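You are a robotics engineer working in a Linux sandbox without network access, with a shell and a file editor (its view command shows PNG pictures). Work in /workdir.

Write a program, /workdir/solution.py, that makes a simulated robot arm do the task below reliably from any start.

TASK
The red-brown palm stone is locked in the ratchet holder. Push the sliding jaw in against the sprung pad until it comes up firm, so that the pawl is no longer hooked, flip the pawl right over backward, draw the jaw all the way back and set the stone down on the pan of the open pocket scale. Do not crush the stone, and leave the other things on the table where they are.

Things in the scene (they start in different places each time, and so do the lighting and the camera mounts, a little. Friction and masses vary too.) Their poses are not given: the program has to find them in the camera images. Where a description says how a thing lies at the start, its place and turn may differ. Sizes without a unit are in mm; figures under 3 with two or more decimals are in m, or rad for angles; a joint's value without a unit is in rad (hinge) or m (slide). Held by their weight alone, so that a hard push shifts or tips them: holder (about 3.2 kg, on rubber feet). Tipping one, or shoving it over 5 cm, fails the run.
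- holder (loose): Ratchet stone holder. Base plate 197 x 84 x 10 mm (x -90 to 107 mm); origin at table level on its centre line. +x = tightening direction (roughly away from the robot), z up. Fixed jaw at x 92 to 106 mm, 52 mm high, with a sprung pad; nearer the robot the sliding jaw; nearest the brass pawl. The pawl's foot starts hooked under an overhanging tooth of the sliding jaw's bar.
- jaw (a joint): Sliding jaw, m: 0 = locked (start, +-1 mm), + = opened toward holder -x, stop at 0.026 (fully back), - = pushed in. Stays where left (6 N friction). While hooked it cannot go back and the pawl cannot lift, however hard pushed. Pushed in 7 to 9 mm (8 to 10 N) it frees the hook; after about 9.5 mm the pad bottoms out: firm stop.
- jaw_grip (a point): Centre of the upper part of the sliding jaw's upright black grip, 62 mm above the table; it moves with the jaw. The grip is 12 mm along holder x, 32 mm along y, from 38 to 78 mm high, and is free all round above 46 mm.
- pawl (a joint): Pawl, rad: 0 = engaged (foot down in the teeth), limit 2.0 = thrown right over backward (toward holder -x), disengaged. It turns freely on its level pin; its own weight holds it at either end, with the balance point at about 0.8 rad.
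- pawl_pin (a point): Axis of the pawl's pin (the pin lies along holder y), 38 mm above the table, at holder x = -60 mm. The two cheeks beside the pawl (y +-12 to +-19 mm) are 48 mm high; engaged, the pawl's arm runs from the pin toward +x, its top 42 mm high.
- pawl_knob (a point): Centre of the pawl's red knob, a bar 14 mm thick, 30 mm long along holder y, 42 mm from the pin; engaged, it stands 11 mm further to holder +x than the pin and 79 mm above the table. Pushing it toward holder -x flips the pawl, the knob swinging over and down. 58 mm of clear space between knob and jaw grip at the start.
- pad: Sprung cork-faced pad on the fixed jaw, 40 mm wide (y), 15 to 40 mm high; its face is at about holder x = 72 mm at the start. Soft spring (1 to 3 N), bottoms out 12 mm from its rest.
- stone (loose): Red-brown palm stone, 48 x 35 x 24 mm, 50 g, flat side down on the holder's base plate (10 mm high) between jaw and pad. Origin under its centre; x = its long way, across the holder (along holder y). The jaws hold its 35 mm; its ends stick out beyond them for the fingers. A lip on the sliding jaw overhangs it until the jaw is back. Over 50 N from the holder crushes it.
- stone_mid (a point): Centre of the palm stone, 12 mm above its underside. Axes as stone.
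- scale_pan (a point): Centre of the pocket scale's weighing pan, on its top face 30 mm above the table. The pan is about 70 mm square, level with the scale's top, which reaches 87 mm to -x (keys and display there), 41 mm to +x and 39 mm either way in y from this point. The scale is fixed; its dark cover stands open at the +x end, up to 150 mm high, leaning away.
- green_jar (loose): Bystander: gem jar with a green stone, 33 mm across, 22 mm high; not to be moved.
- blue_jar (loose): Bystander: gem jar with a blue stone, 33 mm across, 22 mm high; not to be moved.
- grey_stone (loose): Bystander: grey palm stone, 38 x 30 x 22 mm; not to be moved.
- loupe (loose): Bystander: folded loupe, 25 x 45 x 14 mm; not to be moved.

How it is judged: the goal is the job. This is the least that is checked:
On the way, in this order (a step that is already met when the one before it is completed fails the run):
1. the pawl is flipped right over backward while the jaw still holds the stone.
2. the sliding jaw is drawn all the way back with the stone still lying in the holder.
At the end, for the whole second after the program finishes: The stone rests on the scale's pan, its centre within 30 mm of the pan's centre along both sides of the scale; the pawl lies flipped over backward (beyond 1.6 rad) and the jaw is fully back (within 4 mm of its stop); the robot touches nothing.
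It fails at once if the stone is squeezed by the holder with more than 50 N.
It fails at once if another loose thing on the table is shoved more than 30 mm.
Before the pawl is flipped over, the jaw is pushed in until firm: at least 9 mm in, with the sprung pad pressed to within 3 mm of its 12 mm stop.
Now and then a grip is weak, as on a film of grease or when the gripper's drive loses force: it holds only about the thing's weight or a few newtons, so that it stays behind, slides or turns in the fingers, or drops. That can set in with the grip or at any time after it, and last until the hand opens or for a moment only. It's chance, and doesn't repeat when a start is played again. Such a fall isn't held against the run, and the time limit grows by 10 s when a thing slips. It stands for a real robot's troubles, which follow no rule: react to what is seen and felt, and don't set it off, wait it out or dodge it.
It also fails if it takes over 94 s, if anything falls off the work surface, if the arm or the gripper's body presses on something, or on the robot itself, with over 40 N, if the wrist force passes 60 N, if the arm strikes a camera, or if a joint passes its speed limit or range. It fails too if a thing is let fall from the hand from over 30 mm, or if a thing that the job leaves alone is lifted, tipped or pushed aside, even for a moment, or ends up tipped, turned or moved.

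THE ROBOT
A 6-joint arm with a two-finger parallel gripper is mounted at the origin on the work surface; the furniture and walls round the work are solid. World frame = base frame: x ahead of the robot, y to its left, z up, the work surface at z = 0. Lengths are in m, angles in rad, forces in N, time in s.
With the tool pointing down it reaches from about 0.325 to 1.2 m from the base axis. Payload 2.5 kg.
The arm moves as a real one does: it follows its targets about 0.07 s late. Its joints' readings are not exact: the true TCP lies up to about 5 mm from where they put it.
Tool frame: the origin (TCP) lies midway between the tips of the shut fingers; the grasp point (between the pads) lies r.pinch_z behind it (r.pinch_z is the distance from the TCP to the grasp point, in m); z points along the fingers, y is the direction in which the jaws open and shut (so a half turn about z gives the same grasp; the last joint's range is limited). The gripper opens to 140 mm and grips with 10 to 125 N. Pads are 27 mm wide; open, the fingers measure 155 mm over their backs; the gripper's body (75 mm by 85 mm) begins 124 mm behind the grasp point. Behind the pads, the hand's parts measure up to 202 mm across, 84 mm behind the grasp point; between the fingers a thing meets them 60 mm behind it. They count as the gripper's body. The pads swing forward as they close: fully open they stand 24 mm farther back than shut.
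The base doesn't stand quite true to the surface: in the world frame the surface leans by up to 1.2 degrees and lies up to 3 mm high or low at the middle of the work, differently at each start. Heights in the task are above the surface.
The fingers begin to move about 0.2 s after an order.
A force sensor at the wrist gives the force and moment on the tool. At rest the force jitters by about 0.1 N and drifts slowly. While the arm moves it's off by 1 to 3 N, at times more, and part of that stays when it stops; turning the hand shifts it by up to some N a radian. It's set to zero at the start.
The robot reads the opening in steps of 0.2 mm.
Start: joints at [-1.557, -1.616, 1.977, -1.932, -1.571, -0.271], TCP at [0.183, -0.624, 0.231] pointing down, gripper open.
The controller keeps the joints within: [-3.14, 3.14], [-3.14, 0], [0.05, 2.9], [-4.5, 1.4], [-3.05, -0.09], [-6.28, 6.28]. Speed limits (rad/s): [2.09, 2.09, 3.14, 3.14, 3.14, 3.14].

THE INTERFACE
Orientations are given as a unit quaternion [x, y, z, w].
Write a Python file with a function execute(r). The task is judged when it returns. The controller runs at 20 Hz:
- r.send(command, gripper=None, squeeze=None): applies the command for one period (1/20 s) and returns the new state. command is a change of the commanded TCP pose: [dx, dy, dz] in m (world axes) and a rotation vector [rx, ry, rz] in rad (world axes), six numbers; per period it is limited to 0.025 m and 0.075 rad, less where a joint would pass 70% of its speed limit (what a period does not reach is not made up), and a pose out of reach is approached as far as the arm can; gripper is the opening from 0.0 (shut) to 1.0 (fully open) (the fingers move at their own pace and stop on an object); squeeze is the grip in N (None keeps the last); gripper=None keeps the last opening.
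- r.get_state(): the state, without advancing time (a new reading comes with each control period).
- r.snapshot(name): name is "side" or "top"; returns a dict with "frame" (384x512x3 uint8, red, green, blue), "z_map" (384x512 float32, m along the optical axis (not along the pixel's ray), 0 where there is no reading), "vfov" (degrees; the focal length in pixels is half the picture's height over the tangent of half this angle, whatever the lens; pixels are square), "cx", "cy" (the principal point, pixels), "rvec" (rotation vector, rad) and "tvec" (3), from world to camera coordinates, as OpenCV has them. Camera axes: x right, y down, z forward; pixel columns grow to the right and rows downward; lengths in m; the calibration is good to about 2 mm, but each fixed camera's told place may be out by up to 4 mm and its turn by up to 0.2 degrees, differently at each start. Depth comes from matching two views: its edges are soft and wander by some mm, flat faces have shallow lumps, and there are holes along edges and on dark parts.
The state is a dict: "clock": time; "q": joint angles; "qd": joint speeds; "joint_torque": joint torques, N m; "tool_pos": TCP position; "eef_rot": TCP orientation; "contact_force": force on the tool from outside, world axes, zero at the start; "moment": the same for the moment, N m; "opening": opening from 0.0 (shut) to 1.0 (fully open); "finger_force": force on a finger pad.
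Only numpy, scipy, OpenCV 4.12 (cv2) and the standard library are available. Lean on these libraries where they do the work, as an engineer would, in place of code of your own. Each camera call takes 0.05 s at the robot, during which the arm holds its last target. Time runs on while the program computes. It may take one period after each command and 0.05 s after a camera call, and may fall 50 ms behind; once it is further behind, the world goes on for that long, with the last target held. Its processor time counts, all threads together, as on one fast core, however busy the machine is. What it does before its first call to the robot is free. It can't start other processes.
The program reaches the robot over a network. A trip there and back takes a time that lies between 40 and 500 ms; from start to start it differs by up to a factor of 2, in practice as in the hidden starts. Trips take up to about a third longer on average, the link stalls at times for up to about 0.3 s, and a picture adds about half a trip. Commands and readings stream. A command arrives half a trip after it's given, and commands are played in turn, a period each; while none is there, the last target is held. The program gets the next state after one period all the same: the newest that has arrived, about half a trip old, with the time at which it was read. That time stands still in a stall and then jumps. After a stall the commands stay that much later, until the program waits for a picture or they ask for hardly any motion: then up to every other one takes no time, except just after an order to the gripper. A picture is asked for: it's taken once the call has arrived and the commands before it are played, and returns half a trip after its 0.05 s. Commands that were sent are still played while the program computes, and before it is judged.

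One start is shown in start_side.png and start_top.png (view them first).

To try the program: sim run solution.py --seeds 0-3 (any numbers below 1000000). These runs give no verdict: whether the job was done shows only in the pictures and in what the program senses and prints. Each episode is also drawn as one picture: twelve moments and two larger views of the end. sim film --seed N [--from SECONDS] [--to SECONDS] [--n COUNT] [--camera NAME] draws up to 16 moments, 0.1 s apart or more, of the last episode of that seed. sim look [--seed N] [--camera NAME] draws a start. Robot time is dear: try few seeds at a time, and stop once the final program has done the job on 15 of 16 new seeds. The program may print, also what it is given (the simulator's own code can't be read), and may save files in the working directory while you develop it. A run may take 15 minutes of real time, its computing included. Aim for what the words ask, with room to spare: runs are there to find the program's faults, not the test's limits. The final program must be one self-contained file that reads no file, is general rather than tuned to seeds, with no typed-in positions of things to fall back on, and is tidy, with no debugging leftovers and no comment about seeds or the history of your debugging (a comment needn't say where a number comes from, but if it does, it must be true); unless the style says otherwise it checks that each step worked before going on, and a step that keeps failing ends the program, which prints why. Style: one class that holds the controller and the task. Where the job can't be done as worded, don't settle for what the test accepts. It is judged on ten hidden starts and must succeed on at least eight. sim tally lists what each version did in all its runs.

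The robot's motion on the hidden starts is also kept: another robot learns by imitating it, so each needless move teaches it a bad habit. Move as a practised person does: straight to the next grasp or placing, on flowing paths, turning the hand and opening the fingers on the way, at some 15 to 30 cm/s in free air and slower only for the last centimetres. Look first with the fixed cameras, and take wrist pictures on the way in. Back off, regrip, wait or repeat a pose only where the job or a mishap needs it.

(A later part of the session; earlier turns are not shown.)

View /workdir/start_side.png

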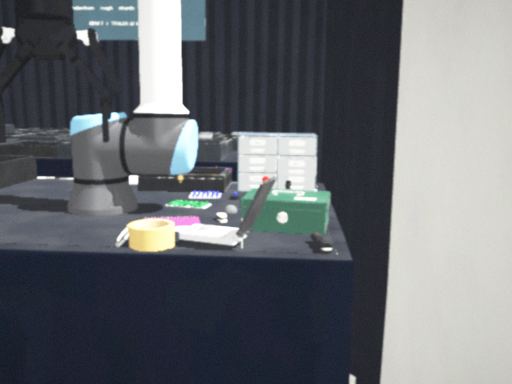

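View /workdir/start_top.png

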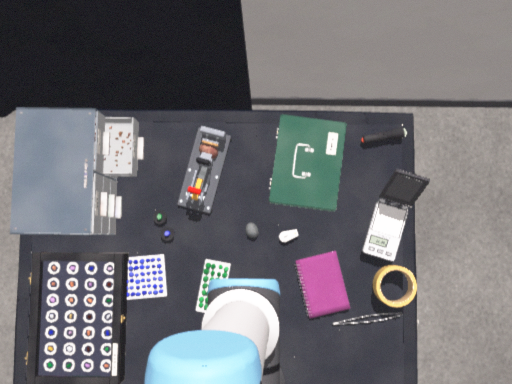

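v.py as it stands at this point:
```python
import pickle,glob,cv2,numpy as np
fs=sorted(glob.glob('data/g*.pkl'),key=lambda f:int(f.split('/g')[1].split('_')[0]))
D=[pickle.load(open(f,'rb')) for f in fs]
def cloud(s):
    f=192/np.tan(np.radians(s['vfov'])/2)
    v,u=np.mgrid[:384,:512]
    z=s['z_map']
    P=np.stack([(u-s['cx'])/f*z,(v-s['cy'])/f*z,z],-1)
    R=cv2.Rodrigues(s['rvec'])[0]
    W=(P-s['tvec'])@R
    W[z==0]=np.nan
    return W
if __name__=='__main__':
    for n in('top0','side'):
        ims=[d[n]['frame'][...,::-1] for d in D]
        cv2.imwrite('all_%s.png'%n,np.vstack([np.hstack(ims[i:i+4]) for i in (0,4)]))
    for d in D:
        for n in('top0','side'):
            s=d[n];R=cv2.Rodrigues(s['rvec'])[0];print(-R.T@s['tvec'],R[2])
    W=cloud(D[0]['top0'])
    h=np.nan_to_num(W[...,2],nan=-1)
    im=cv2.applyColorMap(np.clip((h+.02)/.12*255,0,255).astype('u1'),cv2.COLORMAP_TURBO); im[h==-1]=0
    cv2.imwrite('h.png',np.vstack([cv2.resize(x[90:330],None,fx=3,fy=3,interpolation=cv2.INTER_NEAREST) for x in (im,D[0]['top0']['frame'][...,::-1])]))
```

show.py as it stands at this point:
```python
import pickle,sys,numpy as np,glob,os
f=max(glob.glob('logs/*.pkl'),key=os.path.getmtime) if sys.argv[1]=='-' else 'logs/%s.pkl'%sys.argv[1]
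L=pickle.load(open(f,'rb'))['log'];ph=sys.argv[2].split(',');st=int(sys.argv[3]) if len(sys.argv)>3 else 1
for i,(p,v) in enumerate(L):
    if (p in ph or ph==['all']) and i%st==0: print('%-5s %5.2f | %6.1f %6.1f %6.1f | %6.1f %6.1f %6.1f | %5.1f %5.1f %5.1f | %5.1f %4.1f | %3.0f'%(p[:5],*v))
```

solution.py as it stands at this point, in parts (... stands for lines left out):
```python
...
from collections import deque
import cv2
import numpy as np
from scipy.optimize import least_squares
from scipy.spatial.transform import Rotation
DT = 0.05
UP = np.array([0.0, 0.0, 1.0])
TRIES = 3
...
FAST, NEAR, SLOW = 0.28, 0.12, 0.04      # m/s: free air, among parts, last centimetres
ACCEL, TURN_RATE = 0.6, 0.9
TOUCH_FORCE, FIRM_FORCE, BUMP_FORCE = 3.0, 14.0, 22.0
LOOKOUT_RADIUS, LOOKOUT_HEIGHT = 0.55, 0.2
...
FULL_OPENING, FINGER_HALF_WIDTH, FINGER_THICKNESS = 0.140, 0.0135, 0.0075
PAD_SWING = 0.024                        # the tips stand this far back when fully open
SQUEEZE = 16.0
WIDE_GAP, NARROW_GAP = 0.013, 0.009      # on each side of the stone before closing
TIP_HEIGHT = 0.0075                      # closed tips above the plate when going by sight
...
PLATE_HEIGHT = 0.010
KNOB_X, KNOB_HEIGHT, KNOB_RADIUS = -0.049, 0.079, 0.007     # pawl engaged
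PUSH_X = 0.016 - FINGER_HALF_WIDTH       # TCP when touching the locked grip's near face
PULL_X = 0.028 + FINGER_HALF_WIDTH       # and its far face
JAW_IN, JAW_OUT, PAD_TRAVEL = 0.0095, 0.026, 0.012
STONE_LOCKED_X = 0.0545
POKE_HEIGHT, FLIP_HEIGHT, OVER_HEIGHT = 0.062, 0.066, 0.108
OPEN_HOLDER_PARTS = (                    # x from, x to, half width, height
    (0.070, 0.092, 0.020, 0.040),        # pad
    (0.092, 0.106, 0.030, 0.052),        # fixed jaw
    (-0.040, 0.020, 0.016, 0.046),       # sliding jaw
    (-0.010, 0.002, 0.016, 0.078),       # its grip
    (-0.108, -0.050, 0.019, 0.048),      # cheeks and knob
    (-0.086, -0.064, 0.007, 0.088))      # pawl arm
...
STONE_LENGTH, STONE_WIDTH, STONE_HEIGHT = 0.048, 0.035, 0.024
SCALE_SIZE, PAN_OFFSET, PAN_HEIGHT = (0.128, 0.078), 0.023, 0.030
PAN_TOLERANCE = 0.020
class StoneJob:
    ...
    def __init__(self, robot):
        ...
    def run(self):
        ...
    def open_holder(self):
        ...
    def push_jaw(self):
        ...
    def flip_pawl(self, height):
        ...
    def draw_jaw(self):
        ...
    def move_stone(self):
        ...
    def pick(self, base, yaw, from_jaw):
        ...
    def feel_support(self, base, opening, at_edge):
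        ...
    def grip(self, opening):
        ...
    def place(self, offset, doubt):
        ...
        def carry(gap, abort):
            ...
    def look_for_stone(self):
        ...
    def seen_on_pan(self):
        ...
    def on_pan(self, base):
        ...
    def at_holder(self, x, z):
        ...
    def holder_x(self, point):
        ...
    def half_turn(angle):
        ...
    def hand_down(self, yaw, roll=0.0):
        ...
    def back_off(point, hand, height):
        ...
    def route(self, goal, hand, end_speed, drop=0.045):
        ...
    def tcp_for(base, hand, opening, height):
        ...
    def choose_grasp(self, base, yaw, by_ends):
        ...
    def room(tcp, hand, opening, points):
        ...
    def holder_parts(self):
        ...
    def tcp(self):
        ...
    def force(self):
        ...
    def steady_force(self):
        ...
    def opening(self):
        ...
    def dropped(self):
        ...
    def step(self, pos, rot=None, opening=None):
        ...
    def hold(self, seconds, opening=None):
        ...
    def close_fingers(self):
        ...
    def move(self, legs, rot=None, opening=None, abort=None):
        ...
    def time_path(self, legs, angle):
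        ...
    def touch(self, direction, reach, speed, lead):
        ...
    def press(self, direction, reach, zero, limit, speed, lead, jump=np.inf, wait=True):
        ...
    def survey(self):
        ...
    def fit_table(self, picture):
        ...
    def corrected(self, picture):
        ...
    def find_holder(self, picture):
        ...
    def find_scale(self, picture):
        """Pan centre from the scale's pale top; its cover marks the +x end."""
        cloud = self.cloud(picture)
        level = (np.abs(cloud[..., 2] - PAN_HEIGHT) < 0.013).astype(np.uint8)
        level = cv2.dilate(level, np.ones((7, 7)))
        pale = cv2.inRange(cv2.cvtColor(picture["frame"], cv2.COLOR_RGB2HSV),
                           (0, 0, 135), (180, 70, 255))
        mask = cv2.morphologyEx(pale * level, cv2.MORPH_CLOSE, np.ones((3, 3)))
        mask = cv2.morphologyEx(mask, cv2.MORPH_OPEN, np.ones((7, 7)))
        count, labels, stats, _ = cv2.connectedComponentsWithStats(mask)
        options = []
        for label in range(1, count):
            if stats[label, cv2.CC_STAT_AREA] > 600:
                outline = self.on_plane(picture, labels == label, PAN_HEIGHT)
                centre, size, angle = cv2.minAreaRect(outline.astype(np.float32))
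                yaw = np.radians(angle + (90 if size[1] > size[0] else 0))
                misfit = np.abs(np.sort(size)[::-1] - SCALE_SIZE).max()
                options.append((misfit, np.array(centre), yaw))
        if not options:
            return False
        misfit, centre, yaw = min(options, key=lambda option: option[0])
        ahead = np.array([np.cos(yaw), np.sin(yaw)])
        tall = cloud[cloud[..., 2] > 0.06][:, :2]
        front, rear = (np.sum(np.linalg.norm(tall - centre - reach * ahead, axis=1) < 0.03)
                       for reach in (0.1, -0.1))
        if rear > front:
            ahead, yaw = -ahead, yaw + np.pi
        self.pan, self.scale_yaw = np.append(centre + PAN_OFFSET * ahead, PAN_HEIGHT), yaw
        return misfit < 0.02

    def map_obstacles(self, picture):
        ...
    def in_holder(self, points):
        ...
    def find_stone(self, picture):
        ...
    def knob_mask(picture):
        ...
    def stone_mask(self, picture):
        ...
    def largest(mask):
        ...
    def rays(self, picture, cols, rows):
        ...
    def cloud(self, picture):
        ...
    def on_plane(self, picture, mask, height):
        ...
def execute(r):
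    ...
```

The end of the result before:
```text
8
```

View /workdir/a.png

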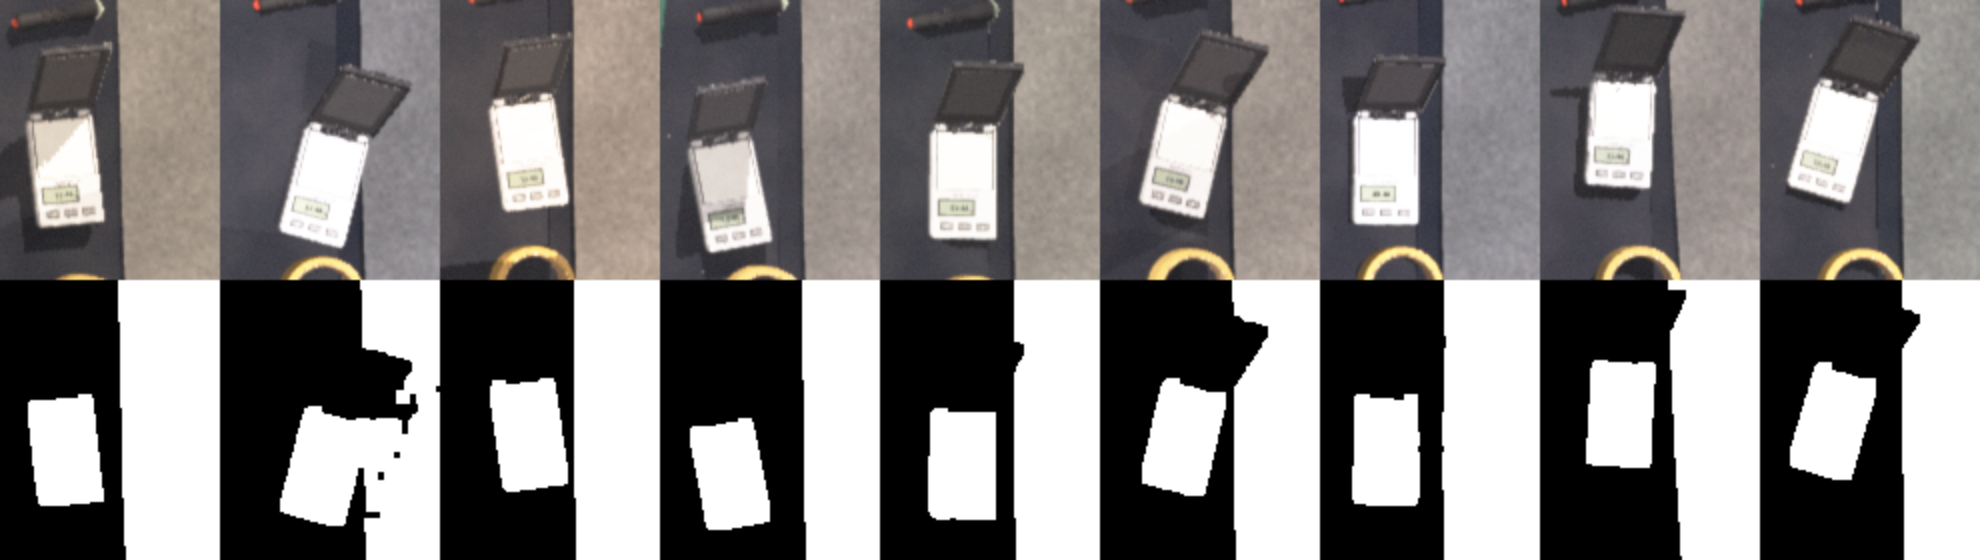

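```bash
cd /workdir; sim run solution.py --seeds 2000-2007
```

```text
seed 2000: ran (21.75 s)
  peaks (forces smoothed over 0.04 s; joint_speed as a share of its limit): {'wrist_N': 31.8, 'joint_speed': 0.34}
  printed:
    jaw firm, 13.2 mm in
    jaw drawn back to 26.4 mm
    grasp leaning 0 deg, 46.2 mm wide
    stone seen at [-5. -5. -2.] mm from the pan's centre
seed 2001: ran (22.0 s)
  peaks (forces smoothed over 0.04 s; joint_speed as a share of its limit): {'wrist_N': 23.34, 'joint_speed': 0.41}
  printed:
    jaw firm, 13.0 mm in
    jaw drawn back to 25.7 mm
    grasp leaning 0 deg, 43.3 mm wide
    stone seen at [ 2.  1. -4.] mm from the pan's centre
seed 2002: ran (22.06 s)
  peaks (forces smoothed over 0.04 s; joint_speed as a share of its limit): {'wrist_N': 28.33, 'joint_speed': 0.35}
  printed:
    jaw firm, 13.9 mm in
    jaw drawn back to 25.6 mm
    grasp leaning 0 deg, 46.2 mm wide
    stone seen at [-6. -0. -4.] mm from the pan's centre
seed 2003: ran (21.29 s)
  peaks (forces smoothed over 0.04 s; joint_speed as a share of its limit): {'wrist_N': 32.46, 'joint_speed': 0.32}
  printed:
    jaw firm, 12.7 mm in
    jaw drawn back to 26.4 mm
    grasp leaning 0 deg, 43.8 mm wide
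    stone seen at [-1. -8. -6.] mm from the pan's centre
seed 2004: ran (22.87 s)
  peaks (forces smoothed over 0.04 s; joint_speed as a share of its limit): {'wrist_N': 34.8, 'joint_speed': 0.31}
  printed:
    jaw firm, 12.5 mm in
    jaw drawn back to 26.9 mm
    grasp leaning 0 deg, 46.0 mm wide
    stone seen at [-2. -3. -4.] mm from the pan's centre
seed 2005: ran (22.42 s)
  peaks (forces smoothed over 0.04 s; joint_speed as a share of its limit): {'wrist_N': 35.54, 'joint_speed': 0.32}
  printed:
    jaw firm, 12.3 mm in
    jaw drawn back to 27.2 mm
    grasp leaning 0 deg, 44.9 mm wide
    stone seen at [-5. -2. -3.] mm from the pan's centre
seed 2006: ran (35.2 s)
  peaks (forces smoothed over 0.04 s; joint_speed as a share of its limit): {'wrist_N': 30.7, 'joint_speed': 0.36}
  printed:
    jaw firm, 13.8 mm in
    jaw drawn back to 25.7 mm
    grasp leaning 0 deg, 43.3 mm wide
    the stone slipped out of the fingers
    stone seen at [228. 466. -20.] mm from the pan's centre
    grasp leaning 0 deg, 46.5 mm wide
    stone seen at [-2.  0. -8.] mm from the pan's centre
seed 2007: ran (24.42 s)
  peaks (forces smoothed over 0.04 s; joint_speed as a share of its limit): {'wrist_N': 30.48, 'joint_speed': 0.35}
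  printed:
    jaw firm, 13.5 mm in
    jaw drawn back to 26.2 mm
    grasp leaning 7 deg, 45.2 mm wide
    stone seen at [ 2.  1. -7.] mm from the pan's centre
seed 2000 drawn, picture: /workdir/pics/film_42_2000.png
seed 2001 drawn, picture: /workdir/pics/film_42_2001.png
seed 2002 drawn, picture: /workdir/pics/film_42_2002.png
seed 2003 drawn, picture: /workdir/pics/film_42_2003.png
seed 2004 drawn, picture: /workdir/pics/film_42_2004.png
seed 2005 drawn, picture: /workdir/pics/film_42_2005.png
seed 2006 drawn, picture: /workdir/pics/film_42_2006.png
seed 2007 drawn, picture: /workdir/pics/film_42_2007.png
8 run
```

```bash
cd /workdir; cp pics/film_42_2006.png keep2006.png; cat solution.py tail_log.py > dev.py; sim run dev.py --seeds 2006; python3 show.py - pick,place 1 | awk '$2>13.8' | head -36
```

```text
seed 2006: ran (21.75 s)
  peaks (forces smoothed over 0.04 s; joint_speed as a share of its limit): {'wrist_N': 30.7, 'joint_speed': 0.33}
  printed:
    [0.0 push_jaw]
    jaw firm, 13.8 mm in
    [6.6 flip_pawl]
    [9.2 draw_jaw]
    jaw drawn back to 25.7 mm
    [11.9 pick]
    grasp leaning 0 deg, 43.3 mm wide
    [13.9 place]
      touch True after 3.1
    stone seen at [ 0.  2. -8.] mm from the pan's centre
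    key 529_149 yaw 2 dx -4.9 seen-prior 5.5
seed 2006 drawn, picture: /workdir/pics/film_43_2006.png
1 run
pick  13.83 |   49.4    0.0   15.7 |   49.5   -0.0   15.8 |  -1.3  -0.2   2.0 |  43.3 15.0 |   0
pick  13.88 |   49.4    0.0   15.7 |   49.5   -0.0   15.8 |  -1.1  -0.2   2.0 |  43.3 15.0 |   0
place 13.89 |   49.4    0.0   16.4 |   49.5   -0.0   15.8 |  -1.0  -0.2   2.0 |  43.3 15.0 |  15
place 13.94 |   49.4    0.0   18.6 |   49.5   -0.0   15.8 |  -1.1  -0.3   2.0 |  43.3 15.0 |  44
place 14.03 |   49.4    0.0   22.3 |   49.5   -0.0   15.8 |  -1.3  -0.3   2.2 |  43.3 15.0 |  73
place 14.05 |   49.4    0.0   27.4 |   49.5   -0.0   15.8 |  -1.1  -0.6   2.0 |  43.3 15.0 | 102
place 14.07 |   49.4    0.0   34.0 |   49.5   -0.0   15.8 |  -1.1  -0.3   2.0 |  43.3 15.0 | 131
place 14.18 |   49.4    0.0   42.0 |   49.4   -0.0   16.0 |  -0.3  -0.1  -1.3 |  43.3 14.8 | 161
place 14.23 |   49.4    0.0   50.9 |   49.2   -0.0   17.1 |  -0.5  -0.1  -1.5 |  43.3 14.8 | 177
place 14.28 |   49.4    0.0   59.8 |   49.1    0.0   19.1 |  -0.9  -0.1  -2.0 |  43.3 14.8 | 178
place 14.32 |   49.4   -0.1   68.7 |   49.1   -0.0   22.9 |  -1.2   0.2  -1.2 |  43.3 14.8 | 179
place 14.38 |   49.1   -0.9   77.9 |   49.0   -0.0   29.2 |  -0.3   0.3  -2.2 |  43.3 14.8 | 186
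place 14.43 |   48.4   -2.9   86.8 |   49.1   -0.0   36.2 |  -0.8  -0.4  -0.8 |  43.3 14.8 | 182
place 14.48 |   47.4   -5.9   94.2 |   49.1   -0.0   44.4 |   0.8   0.7  -0.6 |  43.3 14.8 | 161
place 14.50 |   46.0   -9.8  100.4 |   49.2   -0.0   47.3 |   0.5  -0.2  -0.8 |  43.3 14.8 | 148
place 14.54 |   44.3  -14.7  105.4 |   49.3   -0.0   54.5 |  -0.8  -1.0   2.7 |  43.3 14.8 | 144
place 14.57 |   42.3  -20.6  109.5 |   49.6   -0.0   59.4 |   0.2  -1.0  -1.3 |  43.3 14.8 | 149
place 14.57 |   39.8  -27.8  112.5 |   49.6   -0.0   59.4 |   0.2  -1.0  -1.3 |  43.3 14.8 | 164
place 14.57 |   36.8  -36.4  114.5 |   49.6   -0.0   59.4 |   0.2  -1.0  -1.3 |  43.3 14.8 | 186
place 14.77 |   33.3  -46.6  115.2 |   47.9   -4.8   91.4 |   0.8   0.9   0.9 |  43.3 14.8 | 216
place 14.82 |   29.3  -58.2  115.2 |   46.9   -8.0   97.8 |  -1.1  -1.6   2.6 |  43.3 14.8 | 246
place 14.87 |   24.9  -70.9  115.2 |   46.8   -9.6  100.7 |   0.0   1.6  -0.1 |  43.3 14.8 | 269
place 14.92 |   20.3  -83.9  115.2 |   45.4  -11.9  102.7 |  -1.2   1.7  -3.0 |  43.3 14.8 | 276
place 14.97 |   15.8  -97.0  115.2 |   43.5  -16.6  106.5 |  -1.2   1.2  -1.7 |  43.3 14.8 | 277
place 15.02 |   11.3 -110.0  115.2 |   41.5  -22.8  110.2 |  -1.3   1.0  -0.7 |  43.3 14.8 | 277
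place 15.08 |    6.8 -123.1  115.2 |   38.0  -33.3  113.7 |   0.0   1.4  -1.0 |  43.3 14.8 | 277
place 15.12 |    2.2 -136.2  115.2 |   35.3  -41.2  114.8 |  -0.3   1.6  -0.3 |  43.3 14.8 | 277
place 15.18 |   -2.3 -149.3  115.2 |   31.6  -52.1  115.3 |   0.3   1.2  -1.1 |  43.3 14.8 | 277
place 15.22 |   -6.8 -162.3  115.2 |   28.1  -62.1  115.4 |   0.6   0.1  -1.6 |  43.3 14.8 | 277
place 15.26 |  -11.4 -175.4  115.2 |   24.4  -72.6  115.3 |   0.5  -0.6  -1.5 |  43.3 14.8 | 277
place 15.28 |  -15.9 -188.5  115.2 |   22.1  -79.1  115.3 |   0.1   0.3  -1.8 |  43.3 14.8 | 277
place 15.35 |  -20.4 -201.5  115.2 |   16.0  -96.5  115.2 |  -0.1  -1.5  -0.9 |  43.3 14.8 | 277
place 15.40 |  -24.9 -214.6  115.2 |   11.5 -109.6  115.2 |   0.5   0.4  -0.6 |  43.3 14.8 | 277
place 15.47 |  -29.5 -227.7  115.2 |    4.7 -129.2  115.2 |  -2.2   0.3  -0.2 |  43.3 14.8 | 277
place 15.52 |  -34.0 -240.7  115.2 |    0.9 -140.1  115.2 |  -0.0  -0.7  -0.5 |  43.3 14.8 | 277
place 15.58 |  -38.5 -253.8  115.2 |   -5.1 -157.5  115.2 |  -1.2   0.2  -0.1 |  43.3 14.8 | 277
```

```bash
cd /workdir; sim run solution.py --seeds 2008-2015; python3 - <<'E'
import cv2,glob,numpy as np,os
T=[];U=[]
for s in range(2000,2016):
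    f='keep2006.png' if s==2006 else max(glob.glob('pics/film_*_%d.png'%s),key=os.path.getmtime)
    im=cv2.imread(f);im=(255*(im/255.)**.65).astype('u1')
    a=im[790:990,130:490];b=cv2.resize(im[880:990,800:1000],(360,198))
    T.append(cv2.putText(cv2.resize(np.vstack([a,b]),None,fx=1.35,fy=1.35),str(s),(5,22),0,.7,(0,255,0),2))
for n,k in(('a',0),('b',8)): cv2.imwrite(n+'.png',np.vstack([np.hstack(T[k:k+4]),np.hstack(T[k+4:k+8])]))
E
```

View /workdir/a.png

View /workdir/b.png

```text
seed 2008: ran (16.5 s)
  peaks (forces smoothed over 0.04 s; joint_speed as a share of its limit): {'wrist_N': 61.87, 'joint_speed': 0.33}
  printed:
    jaw firm, 12.3 mm in
    jaw drawn back to 27.3 mm
    grasp leaning 0 deg, 43.8 mm wide
    stopped: the hand ran into something
seed 2009: ran (22.87 s)
  peaks (forces smoothed over 0.04 s; joint_speed as a share of its limit): {'wrist_N': 31.72, 'joint_speed': 0.35}
  printed:
    jaw firm, 13.3 mm in
    jaw drawn back to 26.0 mm
    grasp leaning 0 deg, 45.5 mm wide
    stone seen at [-1. -6.  4.] mm from the pan's centre
seed 2010: ran (38.21 s)
  peaks (forces smoothed over 0.04 s; joint_speed as a share of its limit): {'wrist_N': 31.83, 'joint_speed': 0.44}
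  printed:
    jaw firm, 12.6 mm in
    jaw drawn back to 27.0 mm
    grasp leaning 0 deg, 43.3 mm wide
    the stone slipped out of the fingers
    stone seen at [152. 497. -20.] mm from the pan's centre
    grasp leaning 0 deg, 45.0 mm wide
    stone seen at [-4. -0. -0.] mm from the pan's centre
seed 2011: ran (43.75 s)
  peaks (forces smoothed over 0.04 s; joint_speed as a share of its limit): {'wrist_N': 30.76, 'joint_speed': 0.31}
  printed:
    jaw firm, 12.4 mm in
    jaw drawn back to 27.0 mm
    grasp leaning 0 deg, 44.9 mm wide
    the stone slipped out of the fingers
    stone seen at [ 77. 410. -20.] mm from the pan's centre
    grasp leaning 0 deg, 31.4 mm wide
    the stone slipped out of the fingers
    stone seen at [ 77. 405. -20.] mm from the pan's centre
    grasp leaning 0 deg, 31.6 mm wide
    stone seen at [-6. -2. -7.] mm from the pan's centre
seed 2012: ran (21.72 s)
  peaks (forces smoothed over 0.04 s; joint_speed as a share of its limit): {'wrist_N': 30.77, 'joint_speed': 0.33}
  printed:
    jaw firm, 11.9 mm in
    jaw drawn back to 27.5 mm
    grasp leaning 0 deg, 44.7 mm wide
    stone seen at [-4.  3. -1.] mm from the pan's centre
seed 2013: ran (17.22 s)
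  peaks (forces smoothed over 0.04 s; joint_speed as a share of its limit): {'wrist_N': 52.39, 'joint_speed': 0.33}
  printed:
    jaw firm, 13.9 mm in
    jaw drawn back to 25.7 mm
    grasp leaning 0 deg, 45.7 mm wide
    stopped: the hand ran into something
seed 2014: ran (30.74 s)
  peaks (forces smoothed over 0.04 s; joint_speed as a share of its limit): {'wrist_N': 29.47, 'joint_speed': 0.33}
  printed:
    jaw firm, 13.6 mm in
    jaw drawn back to 25.8 mm
    grasp leaning 0 deg, 44.9 mm wide
    the stone slipped out of the fingers
    stone seen at [ 20. 400. -20.] mm from the pan's centre
    grasp leaning 0 deg, 31.6 mm wide
    stone seen at [-5.  1. -3.] mm from the pan's centre
seed 2015: ran (21.41 s)
  peaks (forces smoothed over 0.04 s; joint_speed as a share of its limit): {'wrist_N': 30.39, 'joint_speed': 0.47}
  printed:
    jaw firm, 12.8 mm in
    jaw drawn back to 26.5 mm
    grasp leaning 0 deg, 43.5 mm wide
    stone seen at [-6.  5. -7.] mm from the pan's centre
seed 2008 drawn, picture: /workdir/pics/film_51_2008.png
seed 2009 drawn, picture: /workdir/pics/film_51_2009.png
seed 2010 drawn, picture: /workdir/pics/film_51_2010.png
seed 2011 drawn, picture: /workdir/pics/film_51_2011.png
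seed 2012 drawn, picture: /workdir/pics/film_51_2012.png
seed 2013 drawn, picture: /workdir/pics/film_51_2013.png
seed 2014 drawn, picture: /workdir/pics/film_51_2014.png
seed 2015 drawn, picture: /workdir/pics/film_51_2015.png
8 run
```

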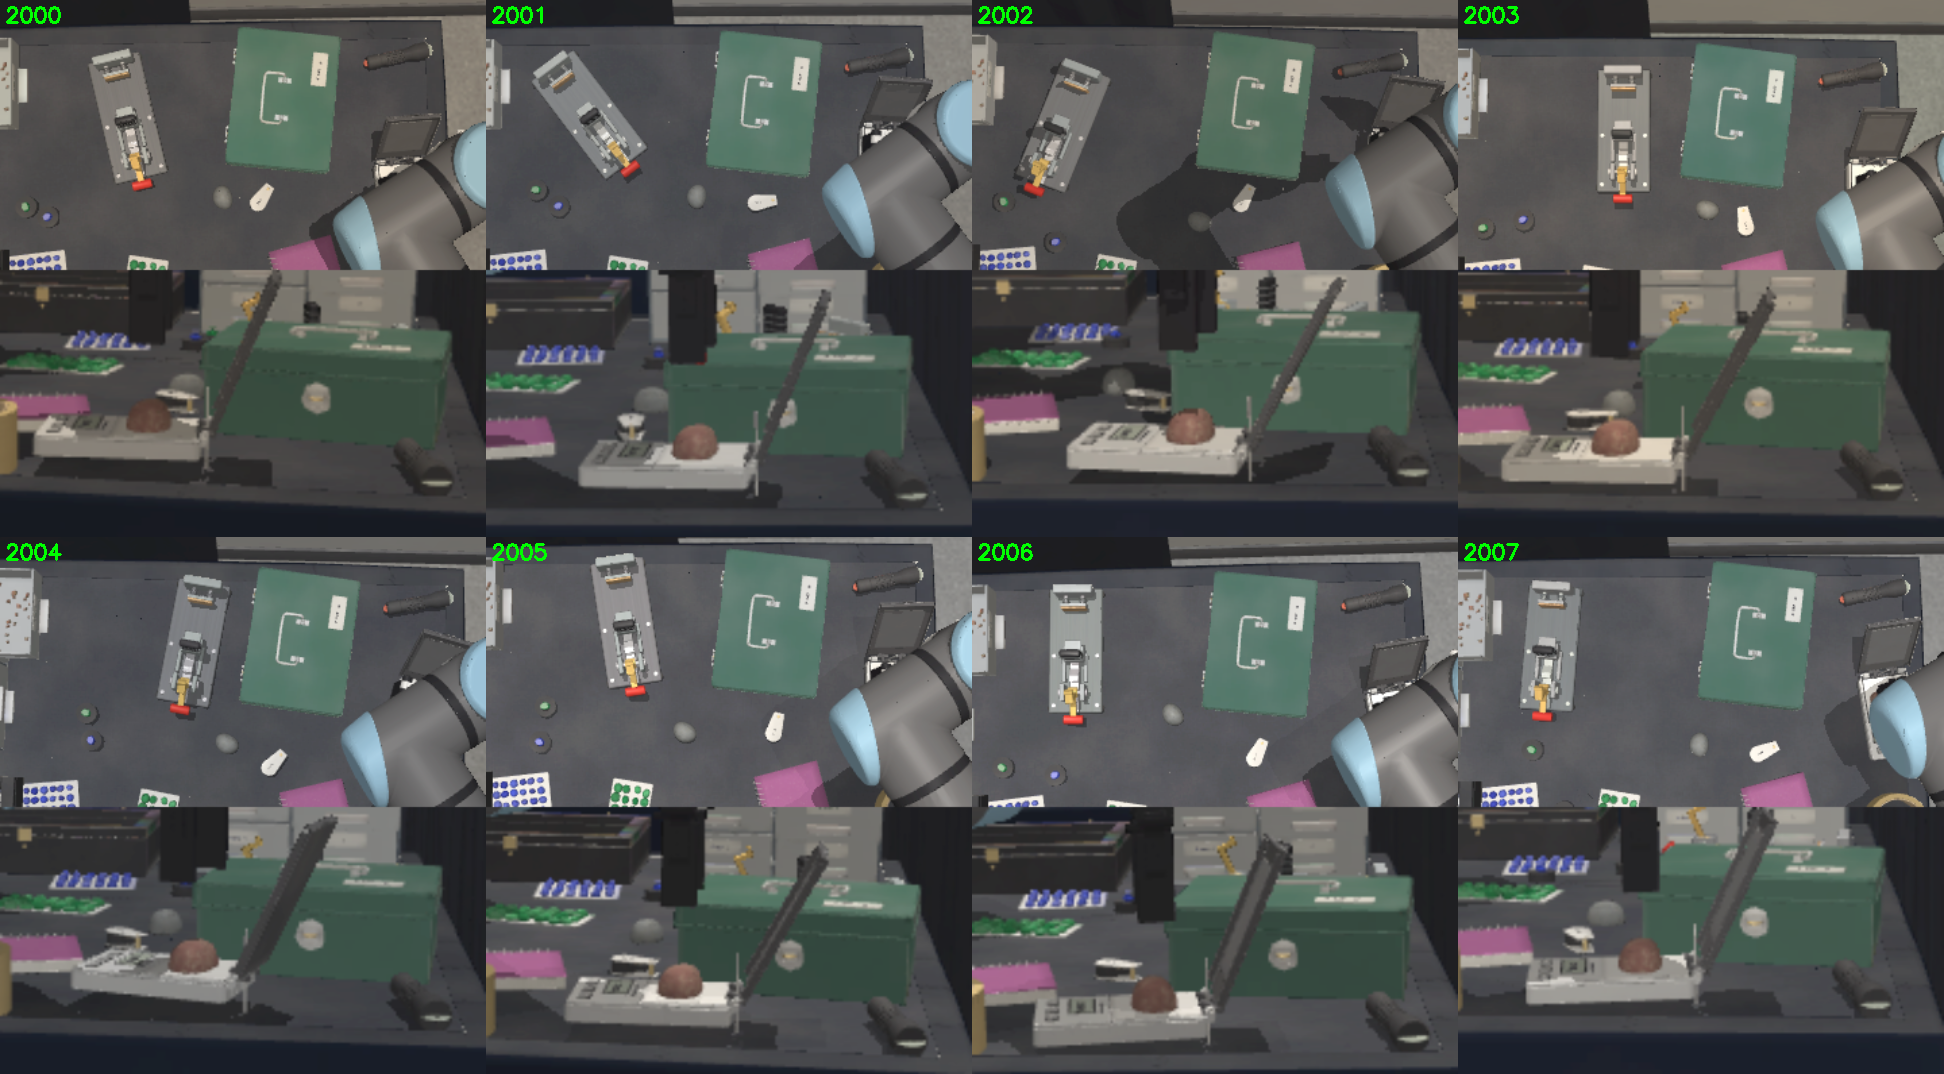

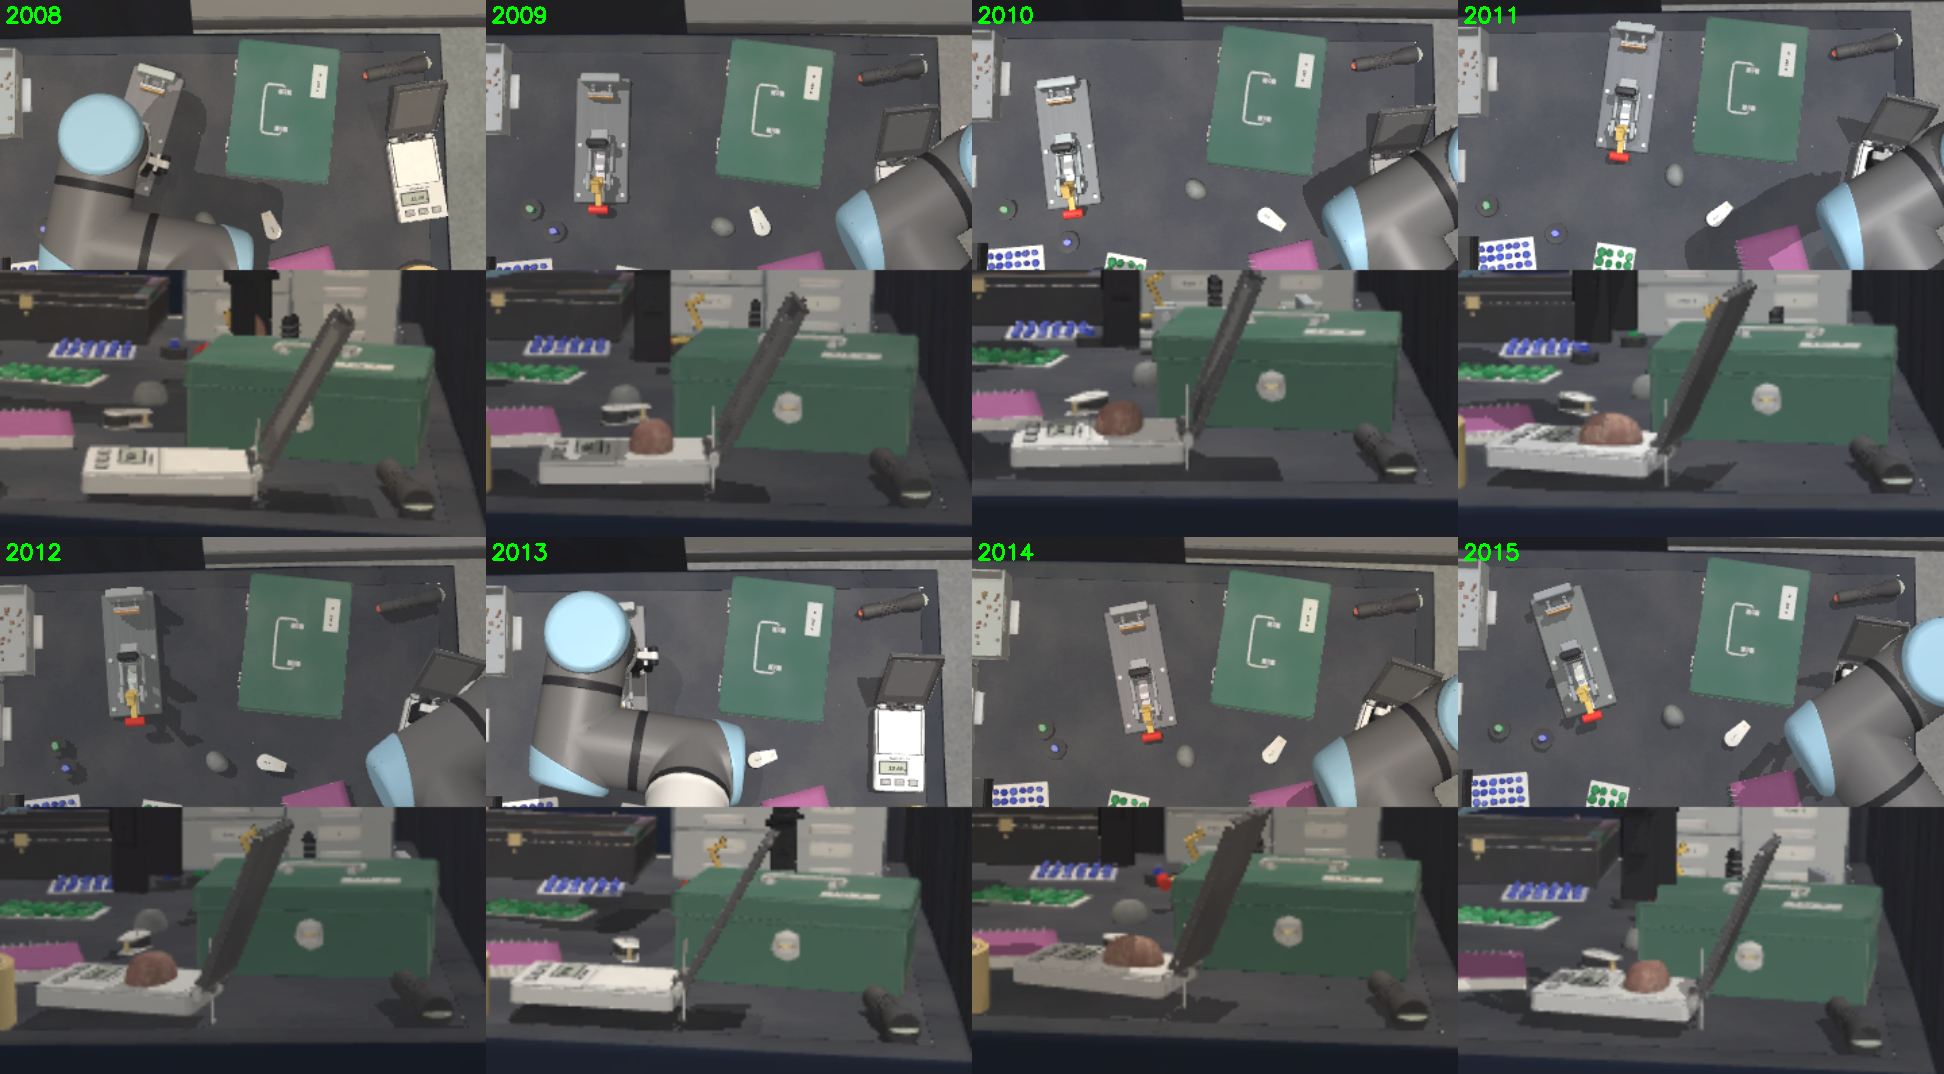

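```bash
cd /workdir; sim film --seed 2008 --from 14.3 --to 16.5 --n 12 --camera side;  sim film --seed 2013 --from 14.8 --to 17.2 --n 12 --camera side; sim film --seed 2008 --from 14.3 --to 16.5 --n 6 --camera top; ls -t pics | head -3
```

```text
picture: /workdir/pics/part_4_2008.png
picture: /workdir/pics/part_5_2013.png
picture: /workdir/pics/part_6_2008.png
part_6_2008.png
part_5_2013.png
part_4_2008.png
```

View /workdir/pics/part_4_2008.png

View /workdir/pics/part_5_2013.png

View /workdir/pics/part_6_2008.png

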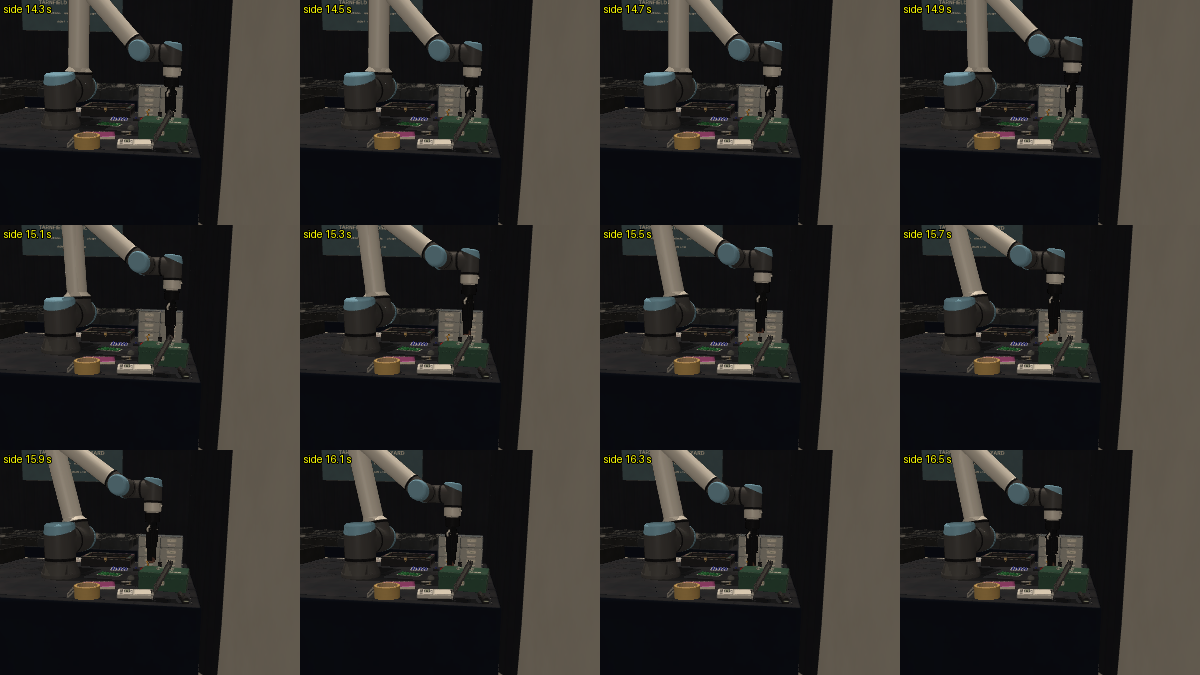

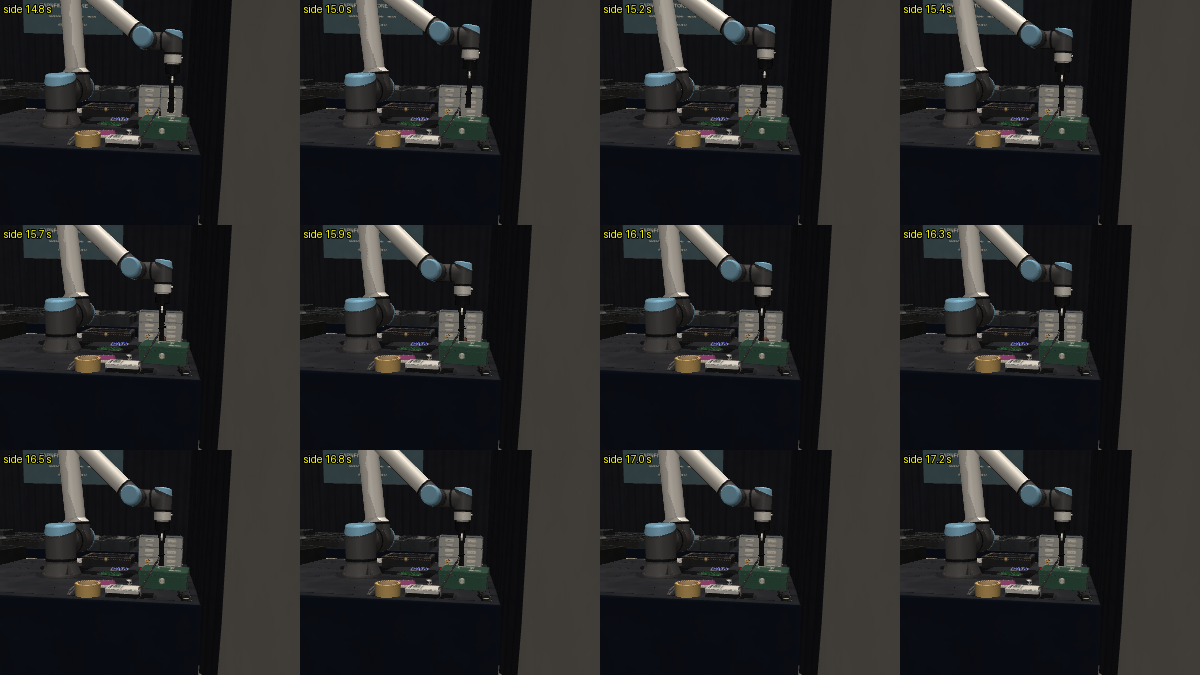

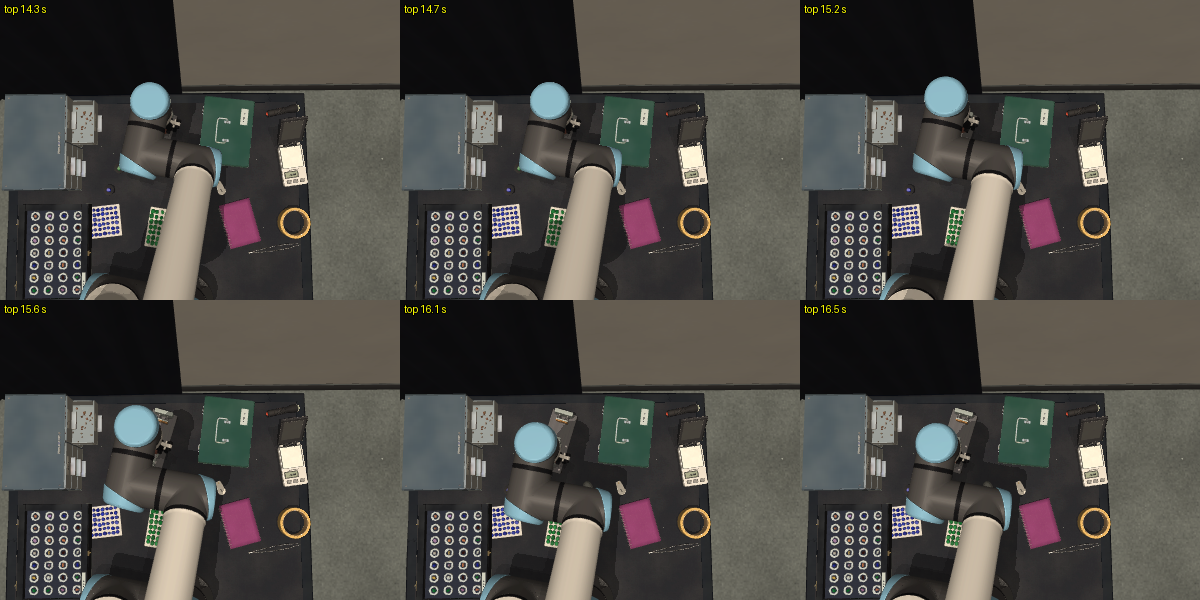

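```bash
cd /workdir; mkdir -p data2; cat > grab2.py <<'E'
import pickle
def execute(r):
    s=r.get_state();p=r.snapshot('top')
    k='%d'%(abs(p['rvec'][0]*1e6)%1e5);print(k)
    pickle.dump({'state':s,'top0':p},open('data2/%s.pkl'%k,'wb'))
E
for s in 2008 2013 164 162 141 134 177 117 111 139 179 168; do sim run grab2.py --seeds $s | sed -n '1p;4p' | xargs; done
cat > off2.py <<'E'
import pickle,glob,cv2,numpy as np,re
from v import D
src=open('solution.py').read().replace("        if not options:\n","        self.dbg=options\n        if not options:\n")
S={};exec(src,S)
np.set_printoptions(linewidth=200,precision=0,suppress=True)
items=[(f,pickle.load(open(f,'rb'))['top0']) for f in sorted(glob.glob('data2/*.pkl'))]+[(f,pickle.load(open(f,'rb'))['pics'][0][1]) for f in sorted(glob.glob('logs/*.pkl'))]+[('g',d['top0']) for d in D]
class R:
    def __init__(s,p): s.p=p
    def get_state(s): return D[0]['state']
    def snapshot(s,n): return s.p
for f,p in items:
    j=S['StoneJob'](R(p));j.survey()
    print(f,j.pan[:2]*1000,'%.0f'%((np.degrees(j.scale_yaw)+180)%360-180),[(round(o[0]*1000),o[1].round(2).tolist()) for o in j.dbg])
E
python3 off2.py
```

```text
seed 2008: ran (1.64 s) 64488
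seed 2013: ran (1.64 s) 74470
seed 164: ran (1.64 s) 92907
seed 162: ran (1.61 s) 95178
seed 141: ran (1.68 s) 76507
seed 134: ran (1.76 s) 59573
seed 177: ran (1.76 s) 76885
seed 117: ran (1.84 s) 92694
seed 111: ran (1.68 s) 46271
seed 139: ran (1.82 s) 5222
seed 179: ran (1.59 s) 65692
seed 168: ran (1.87 s) 98677
data2/46271.pkl [ 406. -321.] -7 [(515, [0.86, -0.31]), (7, [0.38, -0.32])]
data2/5222.pkl [ 390. -346.] 11 [(516, [0.86, -0.31]), (7, [0.37, -0.35])]
data2/59573.pkl [530.  55.] 173 [(507, [0.86, -0.31]), (4, [0.55, 0.05]), (6, [0.4, -0.34])]
data2/64488.pkl [447.  92.] 163 [(561, [0.85, -0.34]), (5, [0.47, 0.09]), (6, [0.42, -0.35])]
data2/65692.pkl [ 417. -363.] -10 [(562, [0.86, -0.33]), (13, [0.46, 0.18]), (7, [0.39, -0.36])]
data2/74470.pkl [498.  97.] 0 [(3, [0.48, 0.1]), (8, [0.38, -0.33])]
data2/76507.pkl [ 430. -333.] 5 [(555, [0.86, -0.33]), (2, [0.41, -0.34])]
data2/76885.pkl [510. 144.] 13 [(549, [0.87, -0.33]), (4, [0.49, 0.14]), (7, [0.37, -0.33])]
data2/92694.pkl [ 441. -333.] 7 [(508, [0.86, -0.3]), (33, [0.46, 0.12]), (8, [0.42, -0.34])]
data2/92907.pkl [ 392. -310.] 7 [(530, [0.86, -0.32]), (2, [0.37, -0.31])]
data2/95178.pkl [ 391. -303.] 11 [(522, [0.86, -0.31]), (2, [0.37, -0.31])]
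data2/98677.pkl [ 441. -318.] -15 [(14, [0.44, 0.07]), (4, [0.42, -0.31])]
logs/468_133.pkl [ 437. -346.] 3 [(538, [0.86, -0.31]), (10, [0.41, -0.35])]
logs/476_192.pkl [ 449. -338.] -13 [(5, [0.43, -0.33])]
logs/477_193.pkl [ 449. -338.] -13 [(5, [0.43, -0.33])]
logs/478_195.pkl [ 387. -317.] -7 [(2, [0.36, -0.31])]
logs/485_78.pkl [ 432. -318.] 5 [(540, [0.86, -0.32]), (3, [0.41, -0.32])]
logs/485_84.pkl [ 440. -333.] 4 [(576, [0.86, -0.34]), (41, [0.46, 0.08]), (4, [0.42, -0.33])]
logs/499_146.pkl [ 442. -362.] -19 [(509, [0.86, -0.31]), (7, [0.42, -0.35])]
logs/502_200.pkl [ 405. -341.] -6 [(2, [0.38, -0.34])]
logs/502_202.pkl [ 405. -341.] -6 [(2, [0.38, -0.34])]
logs/505_37.pkl [ 412. -315.] -15 [(5, [0.39, -0.31])]
logs/506_175.pkl [ 386. -307.] 11 [(3, [0.36, -0.31])]
logs/507_111.pkl [ 427. -337.] 11 [(15, [0.48, 0.1]), (6, [0.4, -0.34])]
logs/516_139.pkl [ 423. -345.] 1 [(3, [0.4, -0.34])]
logs/516_90.pkl [ 408. -331.] -2 [(528, [0.86, -0.32]), (1, [0.39, -0.33])]
logs/517_158.pkl [ 439. -325.] 5 [(24, [0.49, 0.17]), (3, [0.42, -0.33])]
logs/525_49.pkl [ 389. -334.] 3 [(49, [0.52, 0.05]), (5, [0.37, -0.33])]
logs/527_37.pkl [ 403. -331.] -11 [(4, [0.38, -0.33])]
logs/529_149.pkl [ 423. -346.] 9 [(6, [0.4, -0.35])]
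logs/533_174.pkl [ 451. -336.] 6 [(541, [0.86, -0.32]), (71, [0.55, 0.17]), (7, [0.43, -0.34])]
logs/534_133.pkl [ 382. -327.] -12 [(24, [0.5, 0.14]), (4, [0.36, -0.32])]
logs/536_173.pkl [ 404. -312.] -6 [(520, [0.86, -0.31]), (26, [0.5, 0.16]), (4, [0.38, -0.31])]
logs/542_128.pkl [ 422. -347.] 6 [(5, [0.4, -0.35])]
g [ 423. -345.] 1 [(3, [0.4, -0.34])]
g [ 408. -331.] -2 [(528, [0.86, -0.32]), (1, [0.39, -0.33])]
g [ 442. -362.] -19 [(509, [0.86, -0.31]), (7, [0.42, -0.35])]
g [ 432. -318.] 5 [(540, [0.86, -0.32]), (3, [0.41, -0.32])]
g [ 439. -325.] 5 [(24, [0.49, 0.17]), (3, [0.42, -0.33])]
g [ 405. -341.] -6 [(2, [0.38, -0.34])]
g [ 427. -337.] 11 [(15, [0.48, 0.1]), (6, [0.4, -0.34])]
g [ 386. -307.] 11 [(3, [0.36, -0.31])]
```

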